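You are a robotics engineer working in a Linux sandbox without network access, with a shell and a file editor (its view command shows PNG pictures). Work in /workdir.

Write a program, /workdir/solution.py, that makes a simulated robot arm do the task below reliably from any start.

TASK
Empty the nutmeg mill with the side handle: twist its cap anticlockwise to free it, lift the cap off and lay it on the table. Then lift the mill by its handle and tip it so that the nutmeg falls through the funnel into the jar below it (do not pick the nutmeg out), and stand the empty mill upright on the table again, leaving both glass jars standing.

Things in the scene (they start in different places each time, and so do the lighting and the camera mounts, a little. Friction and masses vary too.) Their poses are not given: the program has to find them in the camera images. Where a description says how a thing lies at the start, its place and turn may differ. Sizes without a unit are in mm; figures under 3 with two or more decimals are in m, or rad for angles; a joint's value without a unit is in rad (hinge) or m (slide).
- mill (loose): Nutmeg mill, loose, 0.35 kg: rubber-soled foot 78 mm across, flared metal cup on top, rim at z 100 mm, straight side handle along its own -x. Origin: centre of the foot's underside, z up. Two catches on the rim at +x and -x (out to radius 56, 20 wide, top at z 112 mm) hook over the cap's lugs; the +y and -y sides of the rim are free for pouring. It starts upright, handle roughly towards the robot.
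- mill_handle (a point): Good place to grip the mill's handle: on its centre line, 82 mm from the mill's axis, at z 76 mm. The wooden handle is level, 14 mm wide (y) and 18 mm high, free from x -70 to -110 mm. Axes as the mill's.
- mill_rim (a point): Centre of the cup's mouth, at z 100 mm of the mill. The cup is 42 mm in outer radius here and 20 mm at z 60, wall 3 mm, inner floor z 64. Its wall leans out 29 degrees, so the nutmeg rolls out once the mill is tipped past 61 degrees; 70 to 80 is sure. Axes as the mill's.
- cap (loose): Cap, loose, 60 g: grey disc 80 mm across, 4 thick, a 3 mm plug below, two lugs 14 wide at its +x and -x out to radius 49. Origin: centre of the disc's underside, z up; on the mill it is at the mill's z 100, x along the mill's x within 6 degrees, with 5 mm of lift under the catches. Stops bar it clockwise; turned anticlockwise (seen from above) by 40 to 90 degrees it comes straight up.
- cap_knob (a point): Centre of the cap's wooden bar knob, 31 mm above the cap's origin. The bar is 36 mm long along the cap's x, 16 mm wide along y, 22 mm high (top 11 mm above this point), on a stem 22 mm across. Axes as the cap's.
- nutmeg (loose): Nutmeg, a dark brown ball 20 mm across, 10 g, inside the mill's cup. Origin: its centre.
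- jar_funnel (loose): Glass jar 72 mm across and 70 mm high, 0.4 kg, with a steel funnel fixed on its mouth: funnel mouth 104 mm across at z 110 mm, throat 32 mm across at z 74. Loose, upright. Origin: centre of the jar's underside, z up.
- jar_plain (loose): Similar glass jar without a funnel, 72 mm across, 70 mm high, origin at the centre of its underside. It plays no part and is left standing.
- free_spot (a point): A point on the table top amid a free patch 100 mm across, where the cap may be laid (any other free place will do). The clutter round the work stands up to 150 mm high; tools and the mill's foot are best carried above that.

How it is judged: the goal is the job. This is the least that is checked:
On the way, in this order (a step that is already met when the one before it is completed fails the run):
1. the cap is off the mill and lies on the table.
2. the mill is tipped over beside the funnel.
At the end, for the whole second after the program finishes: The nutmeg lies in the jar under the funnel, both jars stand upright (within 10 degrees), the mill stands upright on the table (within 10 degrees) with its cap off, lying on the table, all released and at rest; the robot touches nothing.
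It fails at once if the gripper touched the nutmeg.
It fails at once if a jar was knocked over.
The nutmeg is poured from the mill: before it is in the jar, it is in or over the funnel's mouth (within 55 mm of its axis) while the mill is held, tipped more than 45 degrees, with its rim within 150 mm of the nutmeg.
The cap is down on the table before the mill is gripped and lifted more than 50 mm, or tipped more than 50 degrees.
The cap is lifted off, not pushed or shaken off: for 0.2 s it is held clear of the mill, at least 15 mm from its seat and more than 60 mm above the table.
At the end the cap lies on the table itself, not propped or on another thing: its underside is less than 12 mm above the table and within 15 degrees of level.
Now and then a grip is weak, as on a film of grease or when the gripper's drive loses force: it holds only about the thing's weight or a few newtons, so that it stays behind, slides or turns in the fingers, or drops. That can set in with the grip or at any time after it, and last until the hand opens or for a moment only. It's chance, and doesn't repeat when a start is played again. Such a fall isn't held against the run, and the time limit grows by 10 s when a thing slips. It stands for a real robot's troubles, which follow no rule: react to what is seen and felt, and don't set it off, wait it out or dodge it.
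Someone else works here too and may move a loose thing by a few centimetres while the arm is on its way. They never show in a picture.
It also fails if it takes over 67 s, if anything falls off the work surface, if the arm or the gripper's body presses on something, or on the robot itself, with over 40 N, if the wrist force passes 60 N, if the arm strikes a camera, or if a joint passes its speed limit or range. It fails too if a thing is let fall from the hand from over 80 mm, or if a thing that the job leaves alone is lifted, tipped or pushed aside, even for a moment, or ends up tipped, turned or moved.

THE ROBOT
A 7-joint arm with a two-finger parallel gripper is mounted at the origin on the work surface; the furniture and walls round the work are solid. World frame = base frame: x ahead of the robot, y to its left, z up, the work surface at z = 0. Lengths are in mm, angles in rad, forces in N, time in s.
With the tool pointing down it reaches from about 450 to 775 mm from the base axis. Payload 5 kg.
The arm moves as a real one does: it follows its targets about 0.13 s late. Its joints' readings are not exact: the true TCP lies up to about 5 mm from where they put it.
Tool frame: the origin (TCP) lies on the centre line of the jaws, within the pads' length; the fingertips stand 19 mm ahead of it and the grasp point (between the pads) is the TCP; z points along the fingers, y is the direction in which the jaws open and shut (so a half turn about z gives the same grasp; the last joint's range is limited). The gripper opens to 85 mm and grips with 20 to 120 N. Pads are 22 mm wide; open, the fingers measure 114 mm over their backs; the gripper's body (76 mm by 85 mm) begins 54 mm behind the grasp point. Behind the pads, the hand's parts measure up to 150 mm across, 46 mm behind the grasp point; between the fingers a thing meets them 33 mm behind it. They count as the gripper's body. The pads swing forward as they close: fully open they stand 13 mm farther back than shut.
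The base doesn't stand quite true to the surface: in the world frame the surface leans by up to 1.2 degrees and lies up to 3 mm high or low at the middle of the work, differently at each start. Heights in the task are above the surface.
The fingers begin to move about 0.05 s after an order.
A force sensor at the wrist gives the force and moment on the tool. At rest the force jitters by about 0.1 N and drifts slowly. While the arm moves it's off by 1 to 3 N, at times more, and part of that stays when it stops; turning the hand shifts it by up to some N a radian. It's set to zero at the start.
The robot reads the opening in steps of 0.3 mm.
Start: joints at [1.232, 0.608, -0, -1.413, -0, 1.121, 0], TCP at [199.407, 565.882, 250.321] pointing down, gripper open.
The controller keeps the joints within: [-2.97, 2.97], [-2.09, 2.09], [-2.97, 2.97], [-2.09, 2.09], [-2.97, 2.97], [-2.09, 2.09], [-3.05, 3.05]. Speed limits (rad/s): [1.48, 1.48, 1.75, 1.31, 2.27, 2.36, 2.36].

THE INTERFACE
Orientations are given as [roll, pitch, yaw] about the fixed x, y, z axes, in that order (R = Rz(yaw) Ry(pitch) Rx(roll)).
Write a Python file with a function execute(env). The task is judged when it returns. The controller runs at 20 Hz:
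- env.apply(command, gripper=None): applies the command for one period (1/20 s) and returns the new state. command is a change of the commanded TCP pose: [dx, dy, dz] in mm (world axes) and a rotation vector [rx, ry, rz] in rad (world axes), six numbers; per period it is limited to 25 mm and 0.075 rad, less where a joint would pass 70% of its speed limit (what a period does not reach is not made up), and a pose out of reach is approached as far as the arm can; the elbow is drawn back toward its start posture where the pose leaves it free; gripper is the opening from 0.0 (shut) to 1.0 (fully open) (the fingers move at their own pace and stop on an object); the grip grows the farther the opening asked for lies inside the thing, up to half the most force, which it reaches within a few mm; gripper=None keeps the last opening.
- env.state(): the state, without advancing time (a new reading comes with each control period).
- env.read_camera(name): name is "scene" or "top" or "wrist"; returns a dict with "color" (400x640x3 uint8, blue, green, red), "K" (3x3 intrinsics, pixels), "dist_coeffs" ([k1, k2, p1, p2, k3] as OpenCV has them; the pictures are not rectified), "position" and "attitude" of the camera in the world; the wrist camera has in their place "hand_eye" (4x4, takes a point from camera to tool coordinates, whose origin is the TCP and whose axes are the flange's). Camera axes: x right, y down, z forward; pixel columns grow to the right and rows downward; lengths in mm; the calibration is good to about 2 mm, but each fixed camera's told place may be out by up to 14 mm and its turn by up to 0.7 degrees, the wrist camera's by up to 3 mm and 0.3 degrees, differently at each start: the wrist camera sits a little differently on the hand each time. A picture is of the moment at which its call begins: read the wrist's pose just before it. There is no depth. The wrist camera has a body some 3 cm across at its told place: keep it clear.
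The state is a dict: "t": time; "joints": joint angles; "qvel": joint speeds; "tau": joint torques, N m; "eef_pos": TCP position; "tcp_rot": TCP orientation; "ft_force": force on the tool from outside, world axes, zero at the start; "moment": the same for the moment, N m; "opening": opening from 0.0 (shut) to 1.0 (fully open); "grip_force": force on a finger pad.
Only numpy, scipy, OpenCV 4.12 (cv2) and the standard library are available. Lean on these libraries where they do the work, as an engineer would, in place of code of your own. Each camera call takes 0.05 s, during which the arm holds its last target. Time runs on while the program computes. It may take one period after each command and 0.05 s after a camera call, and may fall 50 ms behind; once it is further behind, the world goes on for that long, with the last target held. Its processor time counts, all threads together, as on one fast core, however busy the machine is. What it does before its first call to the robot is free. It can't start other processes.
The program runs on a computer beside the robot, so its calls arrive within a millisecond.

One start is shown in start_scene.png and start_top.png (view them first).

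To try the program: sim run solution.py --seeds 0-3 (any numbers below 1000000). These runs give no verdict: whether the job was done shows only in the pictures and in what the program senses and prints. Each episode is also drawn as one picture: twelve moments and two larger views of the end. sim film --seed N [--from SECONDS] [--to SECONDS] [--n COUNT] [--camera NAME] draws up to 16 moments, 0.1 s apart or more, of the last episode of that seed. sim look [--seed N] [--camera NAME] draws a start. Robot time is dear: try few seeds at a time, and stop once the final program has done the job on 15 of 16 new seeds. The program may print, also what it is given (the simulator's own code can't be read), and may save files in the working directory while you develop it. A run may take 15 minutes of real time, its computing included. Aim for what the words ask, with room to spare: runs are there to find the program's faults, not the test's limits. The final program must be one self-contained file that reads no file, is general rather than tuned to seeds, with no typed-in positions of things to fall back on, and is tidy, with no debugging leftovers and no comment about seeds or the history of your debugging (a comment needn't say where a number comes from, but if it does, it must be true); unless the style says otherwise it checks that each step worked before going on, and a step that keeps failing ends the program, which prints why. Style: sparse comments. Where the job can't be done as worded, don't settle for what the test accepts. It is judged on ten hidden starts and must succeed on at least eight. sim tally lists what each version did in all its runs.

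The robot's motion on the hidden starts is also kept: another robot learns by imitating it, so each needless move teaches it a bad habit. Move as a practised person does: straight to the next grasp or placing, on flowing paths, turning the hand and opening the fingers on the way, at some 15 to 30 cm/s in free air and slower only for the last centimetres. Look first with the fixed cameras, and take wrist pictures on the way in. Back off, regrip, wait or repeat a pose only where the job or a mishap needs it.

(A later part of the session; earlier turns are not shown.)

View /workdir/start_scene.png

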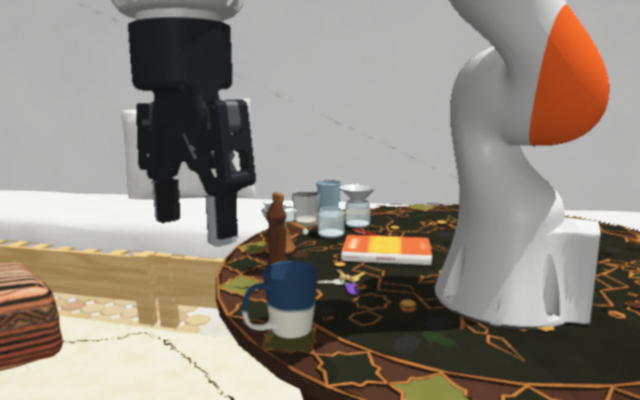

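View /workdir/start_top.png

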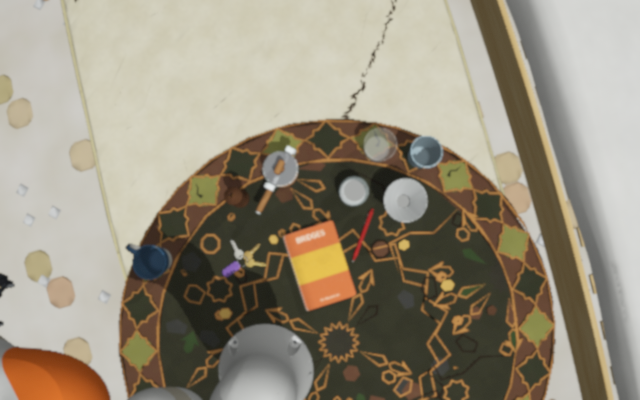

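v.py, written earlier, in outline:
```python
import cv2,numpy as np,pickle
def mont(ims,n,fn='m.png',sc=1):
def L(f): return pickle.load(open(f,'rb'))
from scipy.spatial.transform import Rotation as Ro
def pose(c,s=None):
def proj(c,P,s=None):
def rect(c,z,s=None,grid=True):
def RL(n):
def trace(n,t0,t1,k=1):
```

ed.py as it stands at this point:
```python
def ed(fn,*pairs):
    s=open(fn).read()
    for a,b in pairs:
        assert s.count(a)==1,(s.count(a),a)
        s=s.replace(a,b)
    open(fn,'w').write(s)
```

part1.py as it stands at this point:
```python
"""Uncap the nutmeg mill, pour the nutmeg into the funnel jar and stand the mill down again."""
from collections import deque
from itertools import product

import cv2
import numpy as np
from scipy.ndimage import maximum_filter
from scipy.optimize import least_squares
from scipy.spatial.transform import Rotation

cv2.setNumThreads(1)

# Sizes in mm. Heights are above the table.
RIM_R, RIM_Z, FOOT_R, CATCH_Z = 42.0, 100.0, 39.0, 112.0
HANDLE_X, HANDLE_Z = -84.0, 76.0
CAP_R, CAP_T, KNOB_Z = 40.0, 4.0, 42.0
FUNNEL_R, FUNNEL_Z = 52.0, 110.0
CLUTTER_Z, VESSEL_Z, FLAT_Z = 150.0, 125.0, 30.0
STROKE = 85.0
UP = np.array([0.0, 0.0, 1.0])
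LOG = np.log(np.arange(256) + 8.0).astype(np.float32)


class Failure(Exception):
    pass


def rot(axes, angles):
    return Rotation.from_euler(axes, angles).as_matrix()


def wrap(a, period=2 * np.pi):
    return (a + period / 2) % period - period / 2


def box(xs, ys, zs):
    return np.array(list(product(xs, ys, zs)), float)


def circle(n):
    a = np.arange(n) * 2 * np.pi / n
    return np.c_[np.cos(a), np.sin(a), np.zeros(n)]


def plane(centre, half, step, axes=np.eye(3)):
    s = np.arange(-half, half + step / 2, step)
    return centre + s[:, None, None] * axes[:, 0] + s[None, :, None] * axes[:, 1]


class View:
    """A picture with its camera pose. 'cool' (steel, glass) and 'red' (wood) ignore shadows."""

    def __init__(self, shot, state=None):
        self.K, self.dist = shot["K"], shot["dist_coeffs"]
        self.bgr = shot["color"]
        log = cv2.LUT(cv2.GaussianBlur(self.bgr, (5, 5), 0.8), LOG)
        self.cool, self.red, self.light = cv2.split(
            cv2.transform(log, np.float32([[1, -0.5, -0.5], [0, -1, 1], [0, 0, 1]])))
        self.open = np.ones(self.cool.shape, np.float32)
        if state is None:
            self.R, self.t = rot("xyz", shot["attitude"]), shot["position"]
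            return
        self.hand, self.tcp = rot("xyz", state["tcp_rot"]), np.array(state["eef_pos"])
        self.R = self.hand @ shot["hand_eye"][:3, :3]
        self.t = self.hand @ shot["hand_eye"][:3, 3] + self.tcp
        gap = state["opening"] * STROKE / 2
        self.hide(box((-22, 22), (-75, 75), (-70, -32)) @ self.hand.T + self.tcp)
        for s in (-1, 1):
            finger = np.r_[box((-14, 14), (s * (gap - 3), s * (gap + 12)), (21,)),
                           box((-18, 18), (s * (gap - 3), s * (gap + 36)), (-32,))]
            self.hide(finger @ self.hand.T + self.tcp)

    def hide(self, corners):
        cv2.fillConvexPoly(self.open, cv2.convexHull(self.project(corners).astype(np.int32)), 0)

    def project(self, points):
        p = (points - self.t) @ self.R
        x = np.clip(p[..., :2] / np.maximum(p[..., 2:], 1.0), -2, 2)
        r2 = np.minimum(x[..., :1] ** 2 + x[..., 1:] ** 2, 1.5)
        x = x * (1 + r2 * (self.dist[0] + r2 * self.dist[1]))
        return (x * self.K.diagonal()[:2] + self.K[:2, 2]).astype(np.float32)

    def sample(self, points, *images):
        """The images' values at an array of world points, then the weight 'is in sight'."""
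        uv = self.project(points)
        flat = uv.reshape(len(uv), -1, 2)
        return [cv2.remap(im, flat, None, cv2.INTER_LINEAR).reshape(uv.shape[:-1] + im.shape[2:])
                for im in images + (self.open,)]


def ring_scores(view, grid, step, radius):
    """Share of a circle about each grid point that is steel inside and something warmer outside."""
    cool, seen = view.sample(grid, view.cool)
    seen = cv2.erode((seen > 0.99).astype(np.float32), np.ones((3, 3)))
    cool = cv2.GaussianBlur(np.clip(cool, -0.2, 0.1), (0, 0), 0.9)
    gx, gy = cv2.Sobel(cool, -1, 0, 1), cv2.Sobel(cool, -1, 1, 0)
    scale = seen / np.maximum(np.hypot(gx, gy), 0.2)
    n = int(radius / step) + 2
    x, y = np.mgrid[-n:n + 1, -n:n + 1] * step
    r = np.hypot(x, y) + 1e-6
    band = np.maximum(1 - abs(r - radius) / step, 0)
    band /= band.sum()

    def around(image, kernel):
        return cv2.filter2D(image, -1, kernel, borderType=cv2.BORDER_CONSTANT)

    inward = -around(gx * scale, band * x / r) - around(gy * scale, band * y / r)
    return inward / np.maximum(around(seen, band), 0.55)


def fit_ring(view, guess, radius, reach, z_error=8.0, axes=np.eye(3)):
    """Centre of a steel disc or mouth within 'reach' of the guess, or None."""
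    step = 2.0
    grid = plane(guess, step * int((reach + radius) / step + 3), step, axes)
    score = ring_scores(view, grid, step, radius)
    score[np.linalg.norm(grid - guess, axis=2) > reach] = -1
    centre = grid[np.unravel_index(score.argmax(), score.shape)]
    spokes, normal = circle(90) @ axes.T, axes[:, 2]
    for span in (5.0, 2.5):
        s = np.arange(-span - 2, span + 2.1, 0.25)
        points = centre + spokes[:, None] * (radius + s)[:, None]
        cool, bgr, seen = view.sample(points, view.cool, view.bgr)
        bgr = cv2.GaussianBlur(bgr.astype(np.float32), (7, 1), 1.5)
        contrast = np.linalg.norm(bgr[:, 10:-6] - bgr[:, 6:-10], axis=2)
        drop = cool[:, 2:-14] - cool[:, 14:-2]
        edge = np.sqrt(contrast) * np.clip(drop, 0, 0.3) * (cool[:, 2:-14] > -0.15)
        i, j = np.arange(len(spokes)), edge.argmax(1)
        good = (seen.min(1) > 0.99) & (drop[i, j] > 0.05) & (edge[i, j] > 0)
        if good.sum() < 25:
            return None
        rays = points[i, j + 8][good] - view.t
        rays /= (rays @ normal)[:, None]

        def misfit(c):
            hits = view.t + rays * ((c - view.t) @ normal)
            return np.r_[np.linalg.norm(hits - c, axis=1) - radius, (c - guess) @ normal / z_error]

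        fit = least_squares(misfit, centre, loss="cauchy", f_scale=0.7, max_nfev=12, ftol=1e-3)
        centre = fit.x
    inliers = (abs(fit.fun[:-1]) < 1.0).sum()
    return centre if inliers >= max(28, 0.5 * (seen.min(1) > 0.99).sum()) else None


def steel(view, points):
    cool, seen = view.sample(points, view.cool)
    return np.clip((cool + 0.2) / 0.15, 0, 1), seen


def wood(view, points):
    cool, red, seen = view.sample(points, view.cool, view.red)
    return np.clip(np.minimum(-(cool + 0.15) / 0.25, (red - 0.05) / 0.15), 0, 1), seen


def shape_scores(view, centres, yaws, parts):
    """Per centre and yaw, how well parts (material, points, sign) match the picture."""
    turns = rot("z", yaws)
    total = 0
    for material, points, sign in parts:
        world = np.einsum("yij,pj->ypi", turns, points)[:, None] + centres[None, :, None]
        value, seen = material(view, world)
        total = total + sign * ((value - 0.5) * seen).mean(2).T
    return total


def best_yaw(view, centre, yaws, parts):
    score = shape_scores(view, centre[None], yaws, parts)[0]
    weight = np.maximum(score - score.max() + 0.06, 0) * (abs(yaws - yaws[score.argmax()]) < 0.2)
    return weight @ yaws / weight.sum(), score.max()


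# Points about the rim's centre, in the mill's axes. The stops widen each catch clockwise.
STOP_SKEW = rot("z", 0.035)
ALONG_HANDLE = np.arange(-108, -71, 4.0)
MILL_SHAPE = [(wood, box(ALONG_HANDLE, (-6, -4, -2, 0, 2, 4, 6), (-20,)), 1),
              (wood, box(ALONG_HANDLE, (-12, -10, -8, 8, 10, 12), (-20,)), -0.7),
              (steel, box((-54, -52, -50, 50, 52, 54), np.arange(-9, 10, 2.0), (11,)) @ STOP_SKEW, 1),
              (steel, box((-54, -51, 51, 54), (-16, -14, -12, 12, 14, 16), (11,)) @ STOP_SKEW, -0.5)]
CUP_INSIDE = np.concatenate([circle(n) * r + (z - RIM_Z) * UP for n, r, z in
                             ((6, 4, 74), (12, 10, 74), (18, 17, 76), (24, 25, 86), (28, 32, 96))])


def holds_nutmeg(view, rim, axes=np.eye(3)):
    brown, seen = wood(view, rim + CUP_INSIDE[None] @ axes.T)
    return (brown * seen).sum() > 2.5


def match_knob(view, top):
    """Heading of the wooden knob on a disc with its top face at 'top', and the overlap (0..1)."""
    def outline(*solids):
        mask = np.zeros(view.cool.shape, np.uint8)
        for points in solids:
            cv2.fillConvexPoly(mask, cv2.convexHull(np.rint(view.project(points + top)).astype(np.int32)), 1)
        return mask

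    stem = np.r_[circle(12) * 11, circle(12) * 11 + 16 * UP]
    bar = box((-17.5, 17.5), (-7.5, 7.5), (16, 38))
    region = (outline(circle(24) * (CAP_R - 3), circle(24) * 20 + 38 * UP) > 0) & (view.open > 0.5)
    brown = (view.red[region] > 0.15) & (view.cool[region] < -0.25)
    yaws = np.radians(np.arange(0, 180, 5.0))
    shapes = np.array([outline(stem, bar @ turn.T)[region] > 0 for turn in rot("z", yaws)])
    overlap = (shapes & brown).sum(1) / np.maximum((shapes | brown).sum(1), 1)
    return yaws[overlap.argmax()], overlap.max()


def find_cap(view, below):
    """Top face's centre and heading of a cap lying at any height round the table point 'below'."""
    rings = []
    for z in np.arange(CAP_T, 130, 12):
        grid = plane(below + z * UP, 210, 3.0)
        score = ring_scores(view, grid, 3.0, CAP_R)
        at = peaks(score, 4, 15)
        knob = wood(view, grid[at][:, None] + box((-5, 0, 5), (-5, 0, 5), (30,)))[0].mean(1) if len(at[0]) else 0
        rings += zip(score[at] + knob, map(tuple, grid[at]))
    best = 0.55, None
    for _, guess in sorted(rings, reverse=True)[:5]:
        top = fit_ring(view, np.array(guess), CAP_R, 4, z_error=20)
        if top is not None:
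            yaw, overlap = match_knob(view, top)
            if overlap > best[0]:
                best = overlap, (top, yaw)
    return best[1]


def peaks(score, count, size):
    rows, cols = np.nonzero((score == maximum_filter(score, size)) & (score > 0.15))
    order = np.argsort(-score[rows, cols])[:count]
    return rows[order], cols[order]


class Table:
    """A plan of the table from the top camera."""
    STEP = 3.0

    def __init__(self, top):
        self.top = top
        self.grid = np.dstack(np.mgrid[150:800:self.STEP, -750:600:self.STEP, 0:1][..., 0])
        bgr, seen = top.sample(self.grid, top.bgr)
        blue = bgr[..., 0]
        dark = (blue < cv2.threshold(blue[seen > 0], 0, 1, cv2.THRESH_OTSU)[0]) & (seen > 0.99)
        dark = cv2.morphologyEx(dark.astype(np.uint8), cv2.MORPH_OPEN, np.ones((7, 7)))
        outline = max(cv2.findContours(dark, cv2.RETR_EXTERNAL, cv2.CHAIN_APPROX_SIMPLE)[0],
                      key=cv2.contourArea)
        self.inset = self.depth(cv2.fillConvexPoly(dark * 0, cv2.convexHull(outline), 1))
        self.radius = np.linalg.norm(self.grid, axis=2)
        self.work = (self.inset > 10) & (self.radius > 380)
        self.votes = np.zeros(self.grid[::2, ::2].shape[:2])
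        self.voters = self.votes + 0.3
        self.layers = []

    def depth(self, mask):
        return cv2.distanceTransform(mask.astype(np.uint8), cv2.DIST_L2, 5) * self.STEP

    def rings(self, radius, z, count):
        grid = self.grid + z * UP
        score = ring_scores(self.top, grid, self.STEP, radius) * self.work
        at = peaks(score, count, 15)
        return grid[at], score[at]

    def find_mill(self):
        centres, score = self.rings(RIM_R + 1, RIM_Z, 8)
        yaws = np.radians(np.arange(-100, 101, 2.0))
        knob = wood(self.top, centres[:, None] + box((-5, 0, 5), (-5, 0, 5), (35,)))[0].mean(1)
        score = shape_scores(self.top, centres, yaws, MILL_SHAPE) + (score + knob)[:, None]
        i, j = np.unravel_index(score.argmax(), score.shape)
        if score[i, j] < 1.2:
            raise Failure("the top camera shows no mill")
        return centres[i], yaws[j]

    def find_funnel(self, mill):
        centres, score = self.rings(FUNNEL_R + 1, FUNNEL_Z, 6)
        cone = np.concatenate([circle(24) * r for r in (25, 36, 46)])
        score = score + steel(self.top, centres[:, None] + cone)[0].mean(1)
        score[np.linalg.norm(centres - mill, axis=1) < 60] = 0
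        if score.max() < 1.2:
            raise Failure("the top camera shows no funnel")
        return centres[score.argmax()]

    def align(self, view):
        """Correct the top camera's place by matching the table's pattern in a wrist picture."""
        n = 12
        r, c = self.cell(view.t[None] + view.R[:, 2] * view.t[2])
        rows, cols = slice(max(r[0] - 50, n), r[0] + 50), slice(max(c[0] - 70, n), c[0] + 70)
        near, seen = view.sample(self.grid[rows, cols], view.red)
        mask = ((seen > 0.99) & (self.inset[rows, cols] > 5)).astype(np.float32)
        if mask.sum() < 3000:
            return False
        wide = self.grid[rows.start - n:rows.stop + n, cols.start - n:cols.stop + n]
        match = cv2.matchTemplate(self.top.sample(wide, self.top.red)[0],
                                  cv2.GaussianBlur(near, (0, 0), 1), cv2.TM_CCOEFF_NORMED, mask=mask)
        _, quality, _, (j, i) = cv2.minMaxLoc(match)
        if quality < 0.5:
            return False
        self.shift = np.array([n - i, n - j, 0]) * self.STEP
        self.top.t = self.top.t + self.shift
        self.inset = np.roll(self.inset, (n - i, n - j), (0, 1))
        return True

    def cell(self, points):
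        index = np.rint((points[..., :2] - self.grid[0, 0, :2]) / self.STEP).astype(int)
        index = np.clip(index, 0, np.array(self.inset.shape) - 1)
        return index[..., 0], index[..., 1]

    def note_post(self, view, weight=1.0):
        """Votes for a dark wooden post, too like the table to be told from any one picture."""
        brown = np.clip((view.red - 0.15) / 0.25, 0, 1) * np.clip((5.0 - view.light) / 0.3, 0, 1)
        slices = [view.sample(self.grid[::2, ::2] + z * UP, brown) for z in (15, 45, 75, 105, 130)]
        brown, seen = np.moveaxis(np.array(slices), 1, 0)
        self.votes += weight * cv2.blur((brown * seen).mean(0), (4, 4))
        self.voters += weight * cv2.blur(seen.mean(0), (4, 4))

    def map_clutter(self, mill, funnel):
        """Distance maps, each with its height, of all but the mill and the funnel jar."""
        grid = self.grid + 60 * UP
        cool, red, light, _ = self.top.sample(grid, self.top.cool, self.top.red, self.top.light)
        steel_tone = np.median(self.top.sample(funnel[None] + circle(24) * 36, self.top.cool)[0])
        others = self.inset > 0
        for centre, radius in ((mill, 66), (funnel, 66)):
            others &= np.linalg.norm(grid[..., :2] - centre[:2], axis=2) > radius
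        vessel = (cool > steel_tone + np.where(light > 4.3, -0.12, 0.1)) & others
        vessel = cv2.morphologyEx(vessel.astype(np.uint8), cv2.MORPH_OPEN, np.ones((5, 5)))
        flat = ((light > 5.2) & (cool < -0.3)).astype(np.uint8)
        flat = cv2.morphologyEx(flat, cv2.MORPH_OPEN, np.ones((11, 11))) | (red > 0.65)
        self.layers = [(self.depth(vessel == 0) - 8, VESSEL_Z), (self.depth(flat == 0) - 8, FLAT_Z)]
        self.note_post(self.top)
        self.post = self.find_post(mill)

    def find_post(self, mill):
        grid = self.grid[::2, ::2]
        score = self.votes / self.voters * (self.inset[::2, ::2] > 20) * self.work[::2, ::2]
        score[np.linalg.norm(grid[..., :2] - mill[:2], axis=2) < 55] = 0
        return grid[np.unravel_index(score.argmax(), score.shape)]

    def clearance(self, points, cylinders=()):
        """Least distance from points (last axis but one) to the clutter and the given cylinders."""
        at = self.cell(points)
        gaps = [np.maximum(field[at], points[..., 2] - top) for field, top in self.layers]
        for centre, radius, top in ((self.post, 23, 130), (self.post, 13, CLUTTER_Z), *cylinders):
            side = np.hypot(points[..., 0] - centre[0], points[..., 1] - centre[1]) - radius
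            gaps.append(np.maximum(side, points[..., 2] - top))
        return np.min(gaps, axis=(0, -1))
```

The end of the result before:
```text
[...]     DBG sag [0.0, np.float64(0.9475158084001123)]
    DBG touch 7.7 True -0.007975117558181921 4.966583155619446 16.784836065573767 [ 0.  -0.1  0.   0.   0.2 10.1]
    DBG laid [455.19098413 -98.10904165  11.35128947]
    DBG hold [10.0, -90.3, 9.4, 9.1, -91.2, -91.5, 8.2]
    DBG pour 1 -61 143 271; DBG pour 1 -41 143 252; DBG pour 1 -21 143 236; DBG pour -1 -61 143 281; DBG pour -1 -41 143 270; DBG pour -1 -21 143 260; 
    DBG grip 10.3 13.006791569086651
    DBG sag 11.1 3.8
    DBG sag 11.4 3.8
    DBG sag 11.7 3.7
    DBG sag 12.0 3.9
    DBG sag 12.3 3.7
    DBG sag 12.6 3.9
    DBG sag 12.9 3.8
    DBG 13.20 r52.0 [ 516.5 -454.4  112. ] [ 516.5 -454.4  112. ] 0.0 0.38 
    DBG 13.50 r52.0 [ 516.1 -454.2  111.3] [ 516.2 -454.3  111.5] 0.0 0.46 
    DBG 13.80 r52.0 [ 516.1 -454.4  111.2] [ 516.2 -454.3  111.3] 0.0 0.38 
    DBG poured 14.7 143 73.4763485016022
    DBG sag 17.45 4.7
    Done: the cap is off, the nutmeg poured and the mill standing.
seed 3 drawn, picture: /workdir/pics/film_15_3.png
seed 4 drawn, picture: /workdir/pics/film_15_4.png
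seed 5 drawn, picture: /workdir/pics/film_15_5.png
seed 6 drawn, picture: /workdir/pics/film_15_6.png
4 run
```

```bash
cd /workdir; python3 - <<'E'
from v import *
o=[]
for n,ts in ((7,(12.4,14.5)),(8,(12,14.6)),(6,(5,7))):
    st,sh=RL(n)
    for nm,s,r in sh:
        if ts[0]<s['t']<ts[1]:
            im=r['color'].copy(); cv2.putText(im,'%d %.2f'%(n,s['t']),(5,25),0,.8,(0,0,255),2); o.append(im)
mont(o,4,sc=.75)
trace(6,5.2,6.4); trace(7,11.3,12.4)
E
```

View /workdir/m.png

```text
5.20 [536.4 -41.7 144.7] [-180.    0.   33.] F [-0.3 -0.5 -0.6] Mt [  0. -16.   6.] o 20.4 g 4.3
5.25 [536.4 -41.7 144.7] [-180.    0.   36.] F [ 0.1 -0.9 -0.2] Mt [-15.  -2.  -2.] o 20.4 g 4.3
5.30 [536.4 -41.7 144.7] [-180.    0.   38.] F [ 0.3 -0.4 -0.7] Mt [-7. -8.  3.] o 20.4 g 4.4
5.35 [536.4 -41.7 144.7] [-180.    0.   41.] F [ 0.5 -0.3 -0.4] Mt [-10. -12.  11.] o 20.4 g 4.4
5.40 [536.3 -41.7 144.7] [-180.    0.   43.] F [ 0.1 -0.2 -0.1] Mt [-13. -12.   9.] o 20.4 g 4.5
5.50 [536.4 -41.7 144.7] [-180.    0.   49.] F [-0.2 -0.6 -0.8] Mt [-15. -15.  -2.] o 20.4 g 4.6
5.55 [536.4 -41.7 144.8] [180.  -0.  51.] F [ 0.7 -0.3  3.1] Mt [29. 22. 43.] o 20.4 g 5.4
5.60 [536.5 -41.7 145. ] [180.  -0.  53.] F [ 0.2 -0.2  1.8] Mt [13.  7. 18.] o 20.4 g 3.7
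5.65 [536.4 -41.7 145.3] [180.  -0.  54.] F [ 0.4  0.  -0.6] Mt [-9.  9. -3.] o 20.4 g 0.5
5.70 [536.4 -41.7 146.2] [-180.    0.   55.] F [-0.1 -0.4 -0.9] Mt [-325.  -72.  -92.] o 16.0 g 7.7
5.75 [536.3 -41.8 147.7] [-180.    0.   56.] F [ 0.3 -0.1 -1.2] Mt [-15. -18. -10.] o 16.0 g 3.1
5.80 [536.3 -41.7 150.1] [-180.    0.   56.] F [-0.  -0.4 -1.9] Mt [  4. -14.  11.] o 16.0 g 2.9
5.85 [536.3 -41.7 153.6] [-180.    0.   57.] F [-0.4 -0.3 -2. ] Mt [-3. -1.  5.] o 15.7 g 3.6
5.90 [536.3 -41.7 158.3] [-180.    0.   57.] F [-0.9  0.2 -2. ] Mt [ 6. -5. 11.] o 15.7 g 3.9
5.95 [536.3 -41.7 164.1] [-180.    0.   57.] F [ 0.8 -0.6 -1.6] Mt [-206.  -20.    5.] o 15.1 g 0.5
6.00 [536.4 -41.7 170.8] [-180.    0.   57.] F [-0.9 -0.1 -1.6] Mt [-5. -5. -1.] o 7.1 g 0.0
6.05 [536.4 -41.7 178.2] [-180.    0.   57.] F [-0.3 -0.6  0.4] Mt [-4. -2. -6.] o 0.6 g 0.0
6.10 [536.4 -41.6 185.5] [180.   0.  57.] F [ 0.3 -0.7  0.2] Mt [-10. -14.   8.] o 6.5 g 0.0
6.15 [536.4 -41.5 192. ] [180.  -0.  57.] F [-0.2 -0.6  0.4] Mt [-10.  -1.  -1.] o 13.9 g 0.0
6.20 [536.3 -41.4 197.6] [180.  -0.  57.] F [-0.3 -1.1  0.4] Mt [-11. -23.   7.] o 21.3 g 0.0
6.25 [536.3 -41.4 202.3] [180.  -0.  57.] F [-0.2 -0.   0.7] Mt [-14.  -8.  19.] o 28.7 g 0.0
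6.30 [536.3 -41.3 206.1] [180.  -0.  57.] F [ 0.  -0.3  0.5] Mt [-8.  4.  4.] o 36.1 g 0.0
6.35 [536.2 -41.3 209.2] [180.  -0.  57.] F [-0.3  0.5 -0.5] Mt [  3. -26.   4.] o 41.7 g 0.0
6.40 [536.2 -41.3 211.5] [180.  -0.  57.] F [ 0.1  0.2 -0.4] Mt [ -8. -10. -10.] o 42.0 g 0.0
11.30 [428.3 -19.9  77. ] [180.   6. -26.] F [ 0.2  1.2 -0.5] Mt [ 38. 105.  16.] o 34.0 g 0.0
11.35 [428.3 -19.8  76.1] [180.   6. -26.] F [ 0.3  1.  -0.3] Mt [ 29. 118.  12.] o 34.0 g 0.0
11.40 [428.3 -19.8  75.5] [180.   6. -26.] F [0.4 1.5 0. ] Mt [ 32. 111.  18.] o 34.0 g 0.0
11.45 [428.4 -19.8  75.2] [180.   6. -26.] F [0.6 1.5 0.1] Mt [ 39. 111.  15.] o 34.0 g 0.0
11.50 [428.4 -19.8  75.1] [180.   6. -26.] F [0.7 1.3 0.1] Mt [ 26. 124.   7.] o 28.1 g 0.0
11.55 [428.4 -19.8  75. ] [180.   6. -26.] F [0.6 1.2 0.2] Mt [ 41. 122.   3.] o 20.7 g 0.0
11.60 [428.4 -19.8  75. ] [180.   6. -26.] F [-0.5  2.6  4.9] Mt [ 295. -387. -141.] o 13.6 g 26.4
11.65 [428.5 -19.8  75.1] [-180.    6.  -26.] F [0.6 1.4 2.7] Mt [-44.  91.  27.] o 13.0 g 60.4
11.70 [428.5 -19.8  75.1] [-180.    6.  -26.] F [0.6 1.8 2.2] Mt [-28. 111.  12.] o 13.0 g 60.4
11.75 [428.5 -19.8  75.1] [-180.    6.  -26.] F [0.7 1.5 2.3] Mt [-21. 103.  24.] o 13.0 g 60.3
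11.80 [428.5 -19.8  75.1] [-180.    6.  -26.] F [0.8 1.5 2. ] Mt [-42. 134.  16.] o 13.0 g 60.3
11.85 [428.5 -19.8  75.2] [-180.    6.  -26.] F [1.5 0.9 0.1] Mt [-79. 307.   4.] o 13.0 g 60.0
11.90 [428.5 -19.9  75.4] [180.   6. -26.] F [ 1.1  0.8 -2. ] Mt [-43. 219.  17.] o 13.0 g 59.7
11.95 [428.4 -19.9  75.8] [180.   6. -26.] F [ 0.8  1.  -3.1] Mt [ 8. 47.  6.] o 13.0 g 59.6
12.00 [428.3 -19.8  76.7] [180.   6. -26.] F [ 0.7  1.  -5. ] Mt [  57. -211.    0.] o 13.0 g 59.3
12.05 [428.2 -19.8  78. ] [180.   6. -26.] F [ 0.6  0.7 -4.6] Mt [  29. -140.    8.] o 13.0 g 59.4
12.10 [428.2 -19.8  79.9] [180.   6. -26.] F [ 0.8  0.7 -4.7] Mt [  29. -116.   16.] o 13.0 g 59.4
12.15 [428.2 -19.8  82.5] [180.   6. -26.] F [ 0.4  1.1 -5. ] Mt [  46. -140.   13.] o 13.0 g 59.4
12.20 [428.2 -19.8  86. ] [180.   6. -26.] F [ 0.8  1.2 -5.6] Mt [  39. -136.   13.] o 13.0 g 59.4
12.25 [428.2 -19.8  90.7] [180.   6. -26.] F [ 0.9  1.8 -6.2] Mt [  22. -145.   19.] o 13.0 g 59.4
12.30 [428.2 -19.8  96.8] [180.   6. -26.] F [-0.1  0.8 -6.1] Mt [  25. -140.    8.] o 13.0 g 59.4
12.35 [428.3 -19.8 104.4] [180.   6. -26.] F [ 1.1  0.9 -4.7] Mt [  27. -157.   11.] o 13.0 g 59.4
12.40 [428.3 -19.8 113.2] [180.   6. -26.] F [ 1.   0.3 -5.2] Mt [  38. -139.    5.] o 13.0 g 59.4
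```

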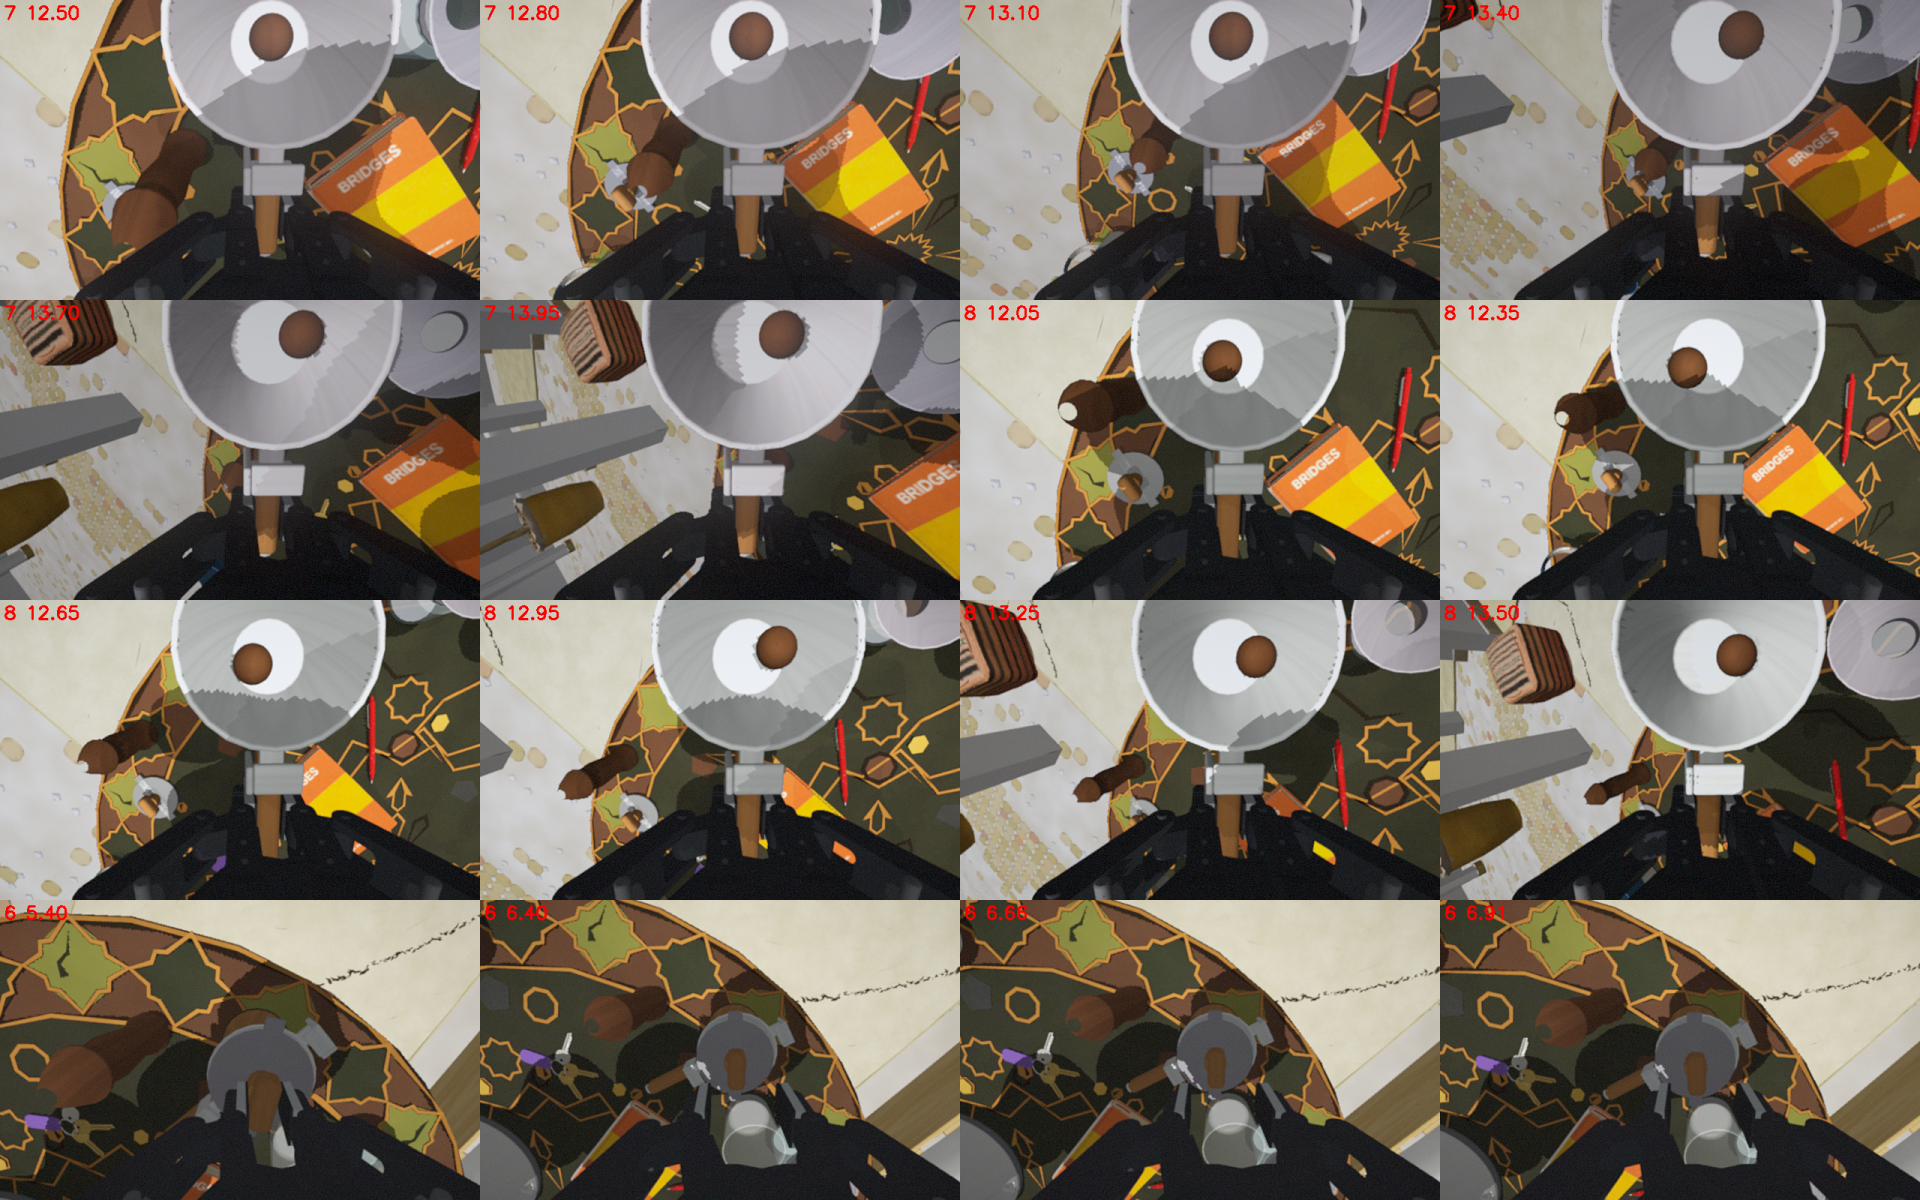

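```bash
cd /workdir; python3 - <<'E'
from ed import ed
ed('part1.py',
("if good.sum() < 25:","if good.sum() < 16:"),
("max(28, 0.5 * (seen.min(1) > 0.99).sum())","max(16, 0.55 * (seen.min(1) > 0.99).sum())"))
E
cat > t4.py <<'E'
from v import *
import types,sys
S=types.ModuleType('S'); exec(open('part1.py').read()+open('part2.py').read(),S.__dict__)
np.set_printoptions(precision=0,suppress=True,linewidth=200)
rng=np.random.default_rng(0)
for n,f,t0,t1,hold in ((1,(560,-154,108),12,15,(-84,0)),(2,(523.5,-395.5,112),13,16.5,(-84,0)),(3,(363,-396.5,108),12,15.5,(-84,0)),(6,(521,-250,110),15,18,(-84,0)),(7,(475,-191,110),12.4,14,(-89,.105)),(8,None,12,14,(-84,0)),(5,(516,-454,113),12,14.5,(-84,0))):
    st,sh=RL(n)
    if f is None:
        T=S.Table(S.View(sh[0][2])); f=T.find_funnel(T.find_mill()[0]); [T.align(S.View(sh[k][2],sh[k][1])) for k in (2,)]; f=f+T.shift; print(f)
    f=np.array(f,float)
    J=S.Job.__new__(S.Job); J.hold=hold
    for nm,s,r in sh:
        if nm!='wrist' or not t0<s['t']<t1: continue
        V=S.View(r,s); rim,ax=J.held_mill(V); V.hide(rim+S.circle(16)@ax.T*45)
        share=V.sample(f+S.circle(24)*52)[0].mean(); o=[]
        for k in range(8):
            a=k*np.pi/4; g=f+np.array([np.cos(a),np.sin(a),0])*40
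            c=S.fit_ring(V,g,52,56,4); o.append(np.nan if c is None else np.linalg.norm((c-f)[:2]))
        print(n,'%.2f roll %.0f share %.2f'%(s['t'],np.degrees(np.arccos(-V.hand[2,2])),share),np.array(o))
E
python3 t4.py
```

```text
1 12.25 roll 0 share 0.25 [1. 1. 1. 1. 1. 1. 1. 1.]
1 12.65 roll 2 share 0.38 [2. 2. 2. 2. 2. 2. 2. 2.]
1 13.05 roll 14 share 0.42 [1. 1. 1. 1. 1. 1. 1. 1.]
1 13.45 roll 28 share 0.29 [1. 0. 1. 1. 1. 1. 1. 1.]
1 13.85 roll 42 share 0.42 [1. 1. 1. 1. 1. 1. 1. 1.]
1 14.25 roll 53 share 0.25 [2. 2. 2. 2. 2. 2. 2. 2.]
1 14.65 roll 63 share 0.21 [nan  2. nan nan nan nan nan nan]
2 13.30 roll 0 share 0.00 [nan nan nan nan nan nan nan nan]
2 13.60 roll 2 share 0.00 [nan nan nan nan nan nan nan nan]
2 13.90 roll 11 share 0.00 [nan nan nan nan nan nan nan nan]
2 14.20 roll 21 share 0.17 [nan nan nan nan nan nan nan nan]
2 14.50 roll 31 share 0.29 [0. 0. 0. 0. 0. 0. 0. 0.]
2 14.75 roll 38 share 0.38 [0. 0. 0. 0. 0. 0. 0. 0.]
2 15.00 roll 42 share 0.38 [0. 0. 0. 0. 0. 0. 0. 0.]
2 15.30 roll 42 share 0.46 [0. 0. 0. 0. 0. 0. 0. 0.]
2 15.60 roll 45 share 0.42 [0. 0. 0. 0. 0. 0. 0. 0.]
2 15.90 roll 55 share 0.38 [0. 0. 0. 0. 0. 0. 0. 0.]
2 16.20 roll 63 share 0.33 [0. 0. 0. 0. 0. 0. 0. 0.]
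3 12.25 roll 2 share 0.00 [nan nan nan nan nan nan nan nan]
3 12.55 roll 8 share 0.00 [nan nan nan nan nan nan nan nan]
3 12.85 roll 14 share 0.00 [nan nan nan nan nan nan nan nan]
3 13.15 roll 21 share 0.00 [nan nan nan nan nan nan nan nan]
3 13.45 roll 29 share 0.00 [nan nan nan nan nan nan nan nan]
3 13.75 roll 36 share 0.29 [1. 1. 1. 1. 1. 1. 1. 1.]
3 14.00 roll 41 share 0.46 [0. 0. 0. 0. 0. 0. 0. 0.]
3 14.25 roll 42 share 0.42 [0. 0. 0. 0. 0. 0. 0. 0.]
3 14.55 roll 42 share 0.46 [0. 0. 0. 0. 0. 0. 0. 0.]
3 14.85 roll 44 share 0.42 [0. 0. 0. 0. 0. 0. 0. 0.]
3 15.15 roll 52 share 0.25 [0. 0. 0. 0. 0. 0. 0. 0.]
3 15.45 roll 60 share 0.21 [1. 1. 1. 1. 1. 1. 1. 1.]
6 15.21 roll 0 share 0.00 [nan nan nan nan nan nan nan nan]
6 15.51 roll 0 share 0.33 [ 1.  1. nan  1.  1.  1.  1.  1.]
6 15.81 roll 1 share 0.71 [0. 0. 0. 0. 0. 0. 0. 0.]
6 16.11 roll 11 share 0.62 [0. 0. 0. 0. 0. 0. 0. 1.]
6 16.41 roll 24 share 0.54 [0. 0. 0. 0. 0. 0. 0. 0.]
6 16.71 roll 37 share 0.46 [0. 0. 0. 0. 0. 0. 0. 0.]
6 17.01 roll 48 share 0.38 [0. 0. 0. 0. 0. 0. 0. 0.]
6 17.31 roll 57 share 0.38 [0. 0. 0. 0. 0. 0. 0. 0.]
6 17.61 roll 65 share 0.29 [0. 0. 0. 0. 0. 0. 0. 0.]
6 17.91 roll 71 share 0.29 [1. 1. 1. 1. 1. 0. 1. 1.]
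7 12.50 roll 6 share 0.21 [nan nan nan nan nan nan nan nan]
7 12.80 roll 6 share 0.21 [1. 1. 1. 1. 1. 1. 1. 1.]
7 13.10 roll 7 share 0.32 [1. 1. 1. 1. 1. 1. 1. 1.]
7 13.40 roll 16 share 0.21 [0. 0. 0. 0. 0. 0. 0. 0.]
7 13.70 roll 28 share 0.21 [1. 1. 1. 1. 1. 1. 1. 1.]
7 13.95 roll 38 share 0.21 [2. 2. 2. 2. 2. 2. 2. 2.]
[ 504. -381.  110.]
8 12.05 roll 0 share 0.00 [nan nan nan nan nan nan nan nan]
8 12.35 roll 0 share 0.00 [nan nan nan nan nan nan nan nan]
8 12.65 roll 2 share 0.12 [nan nan nan nan nan nan nan nan]
8 12.95 roll 9 share 0.29 [ 9.  9.  9.  9.  9.  9.  9. 10.]
8 13.25 roll 22 share 0.33 [nan 10. nan nan nan nan nan nan]
8 13.50 roll 33 share 0.38 [9. 9. 9. 9. 9. 8. 9. 9.]
5 12.30 roll 3 share 0.00 [nan nan nan nan nan nan nan nan]
5 12.60 roll 5 share 0.33 [23. 23. 23. 25. 23. 22. 23. 25.]
5 12.90 roll 15 share 0.38 [1. 1. 1. 1. 1. 1. 1. 1.]
5 13.20 roll 27 share 0.42 [1. 1. 1. 1. 1. 1. 1. 1.]
5 13.50 roll 40 share 0.46 [0. 0. 0. 0. 0. 0. 0. 0.]
5 13.80 roll 51 share 0.38 [1. 1. 1. 1. 1. 1. 1. 1.]
5 14.10 roll 60 share 0.38 [1. 1. 1. 1. 1. 1. 1. 1.]
5 14.40 roll 67 share 0.29 [1. 1. 1. 1. 1. 1. 1. 1.]
```

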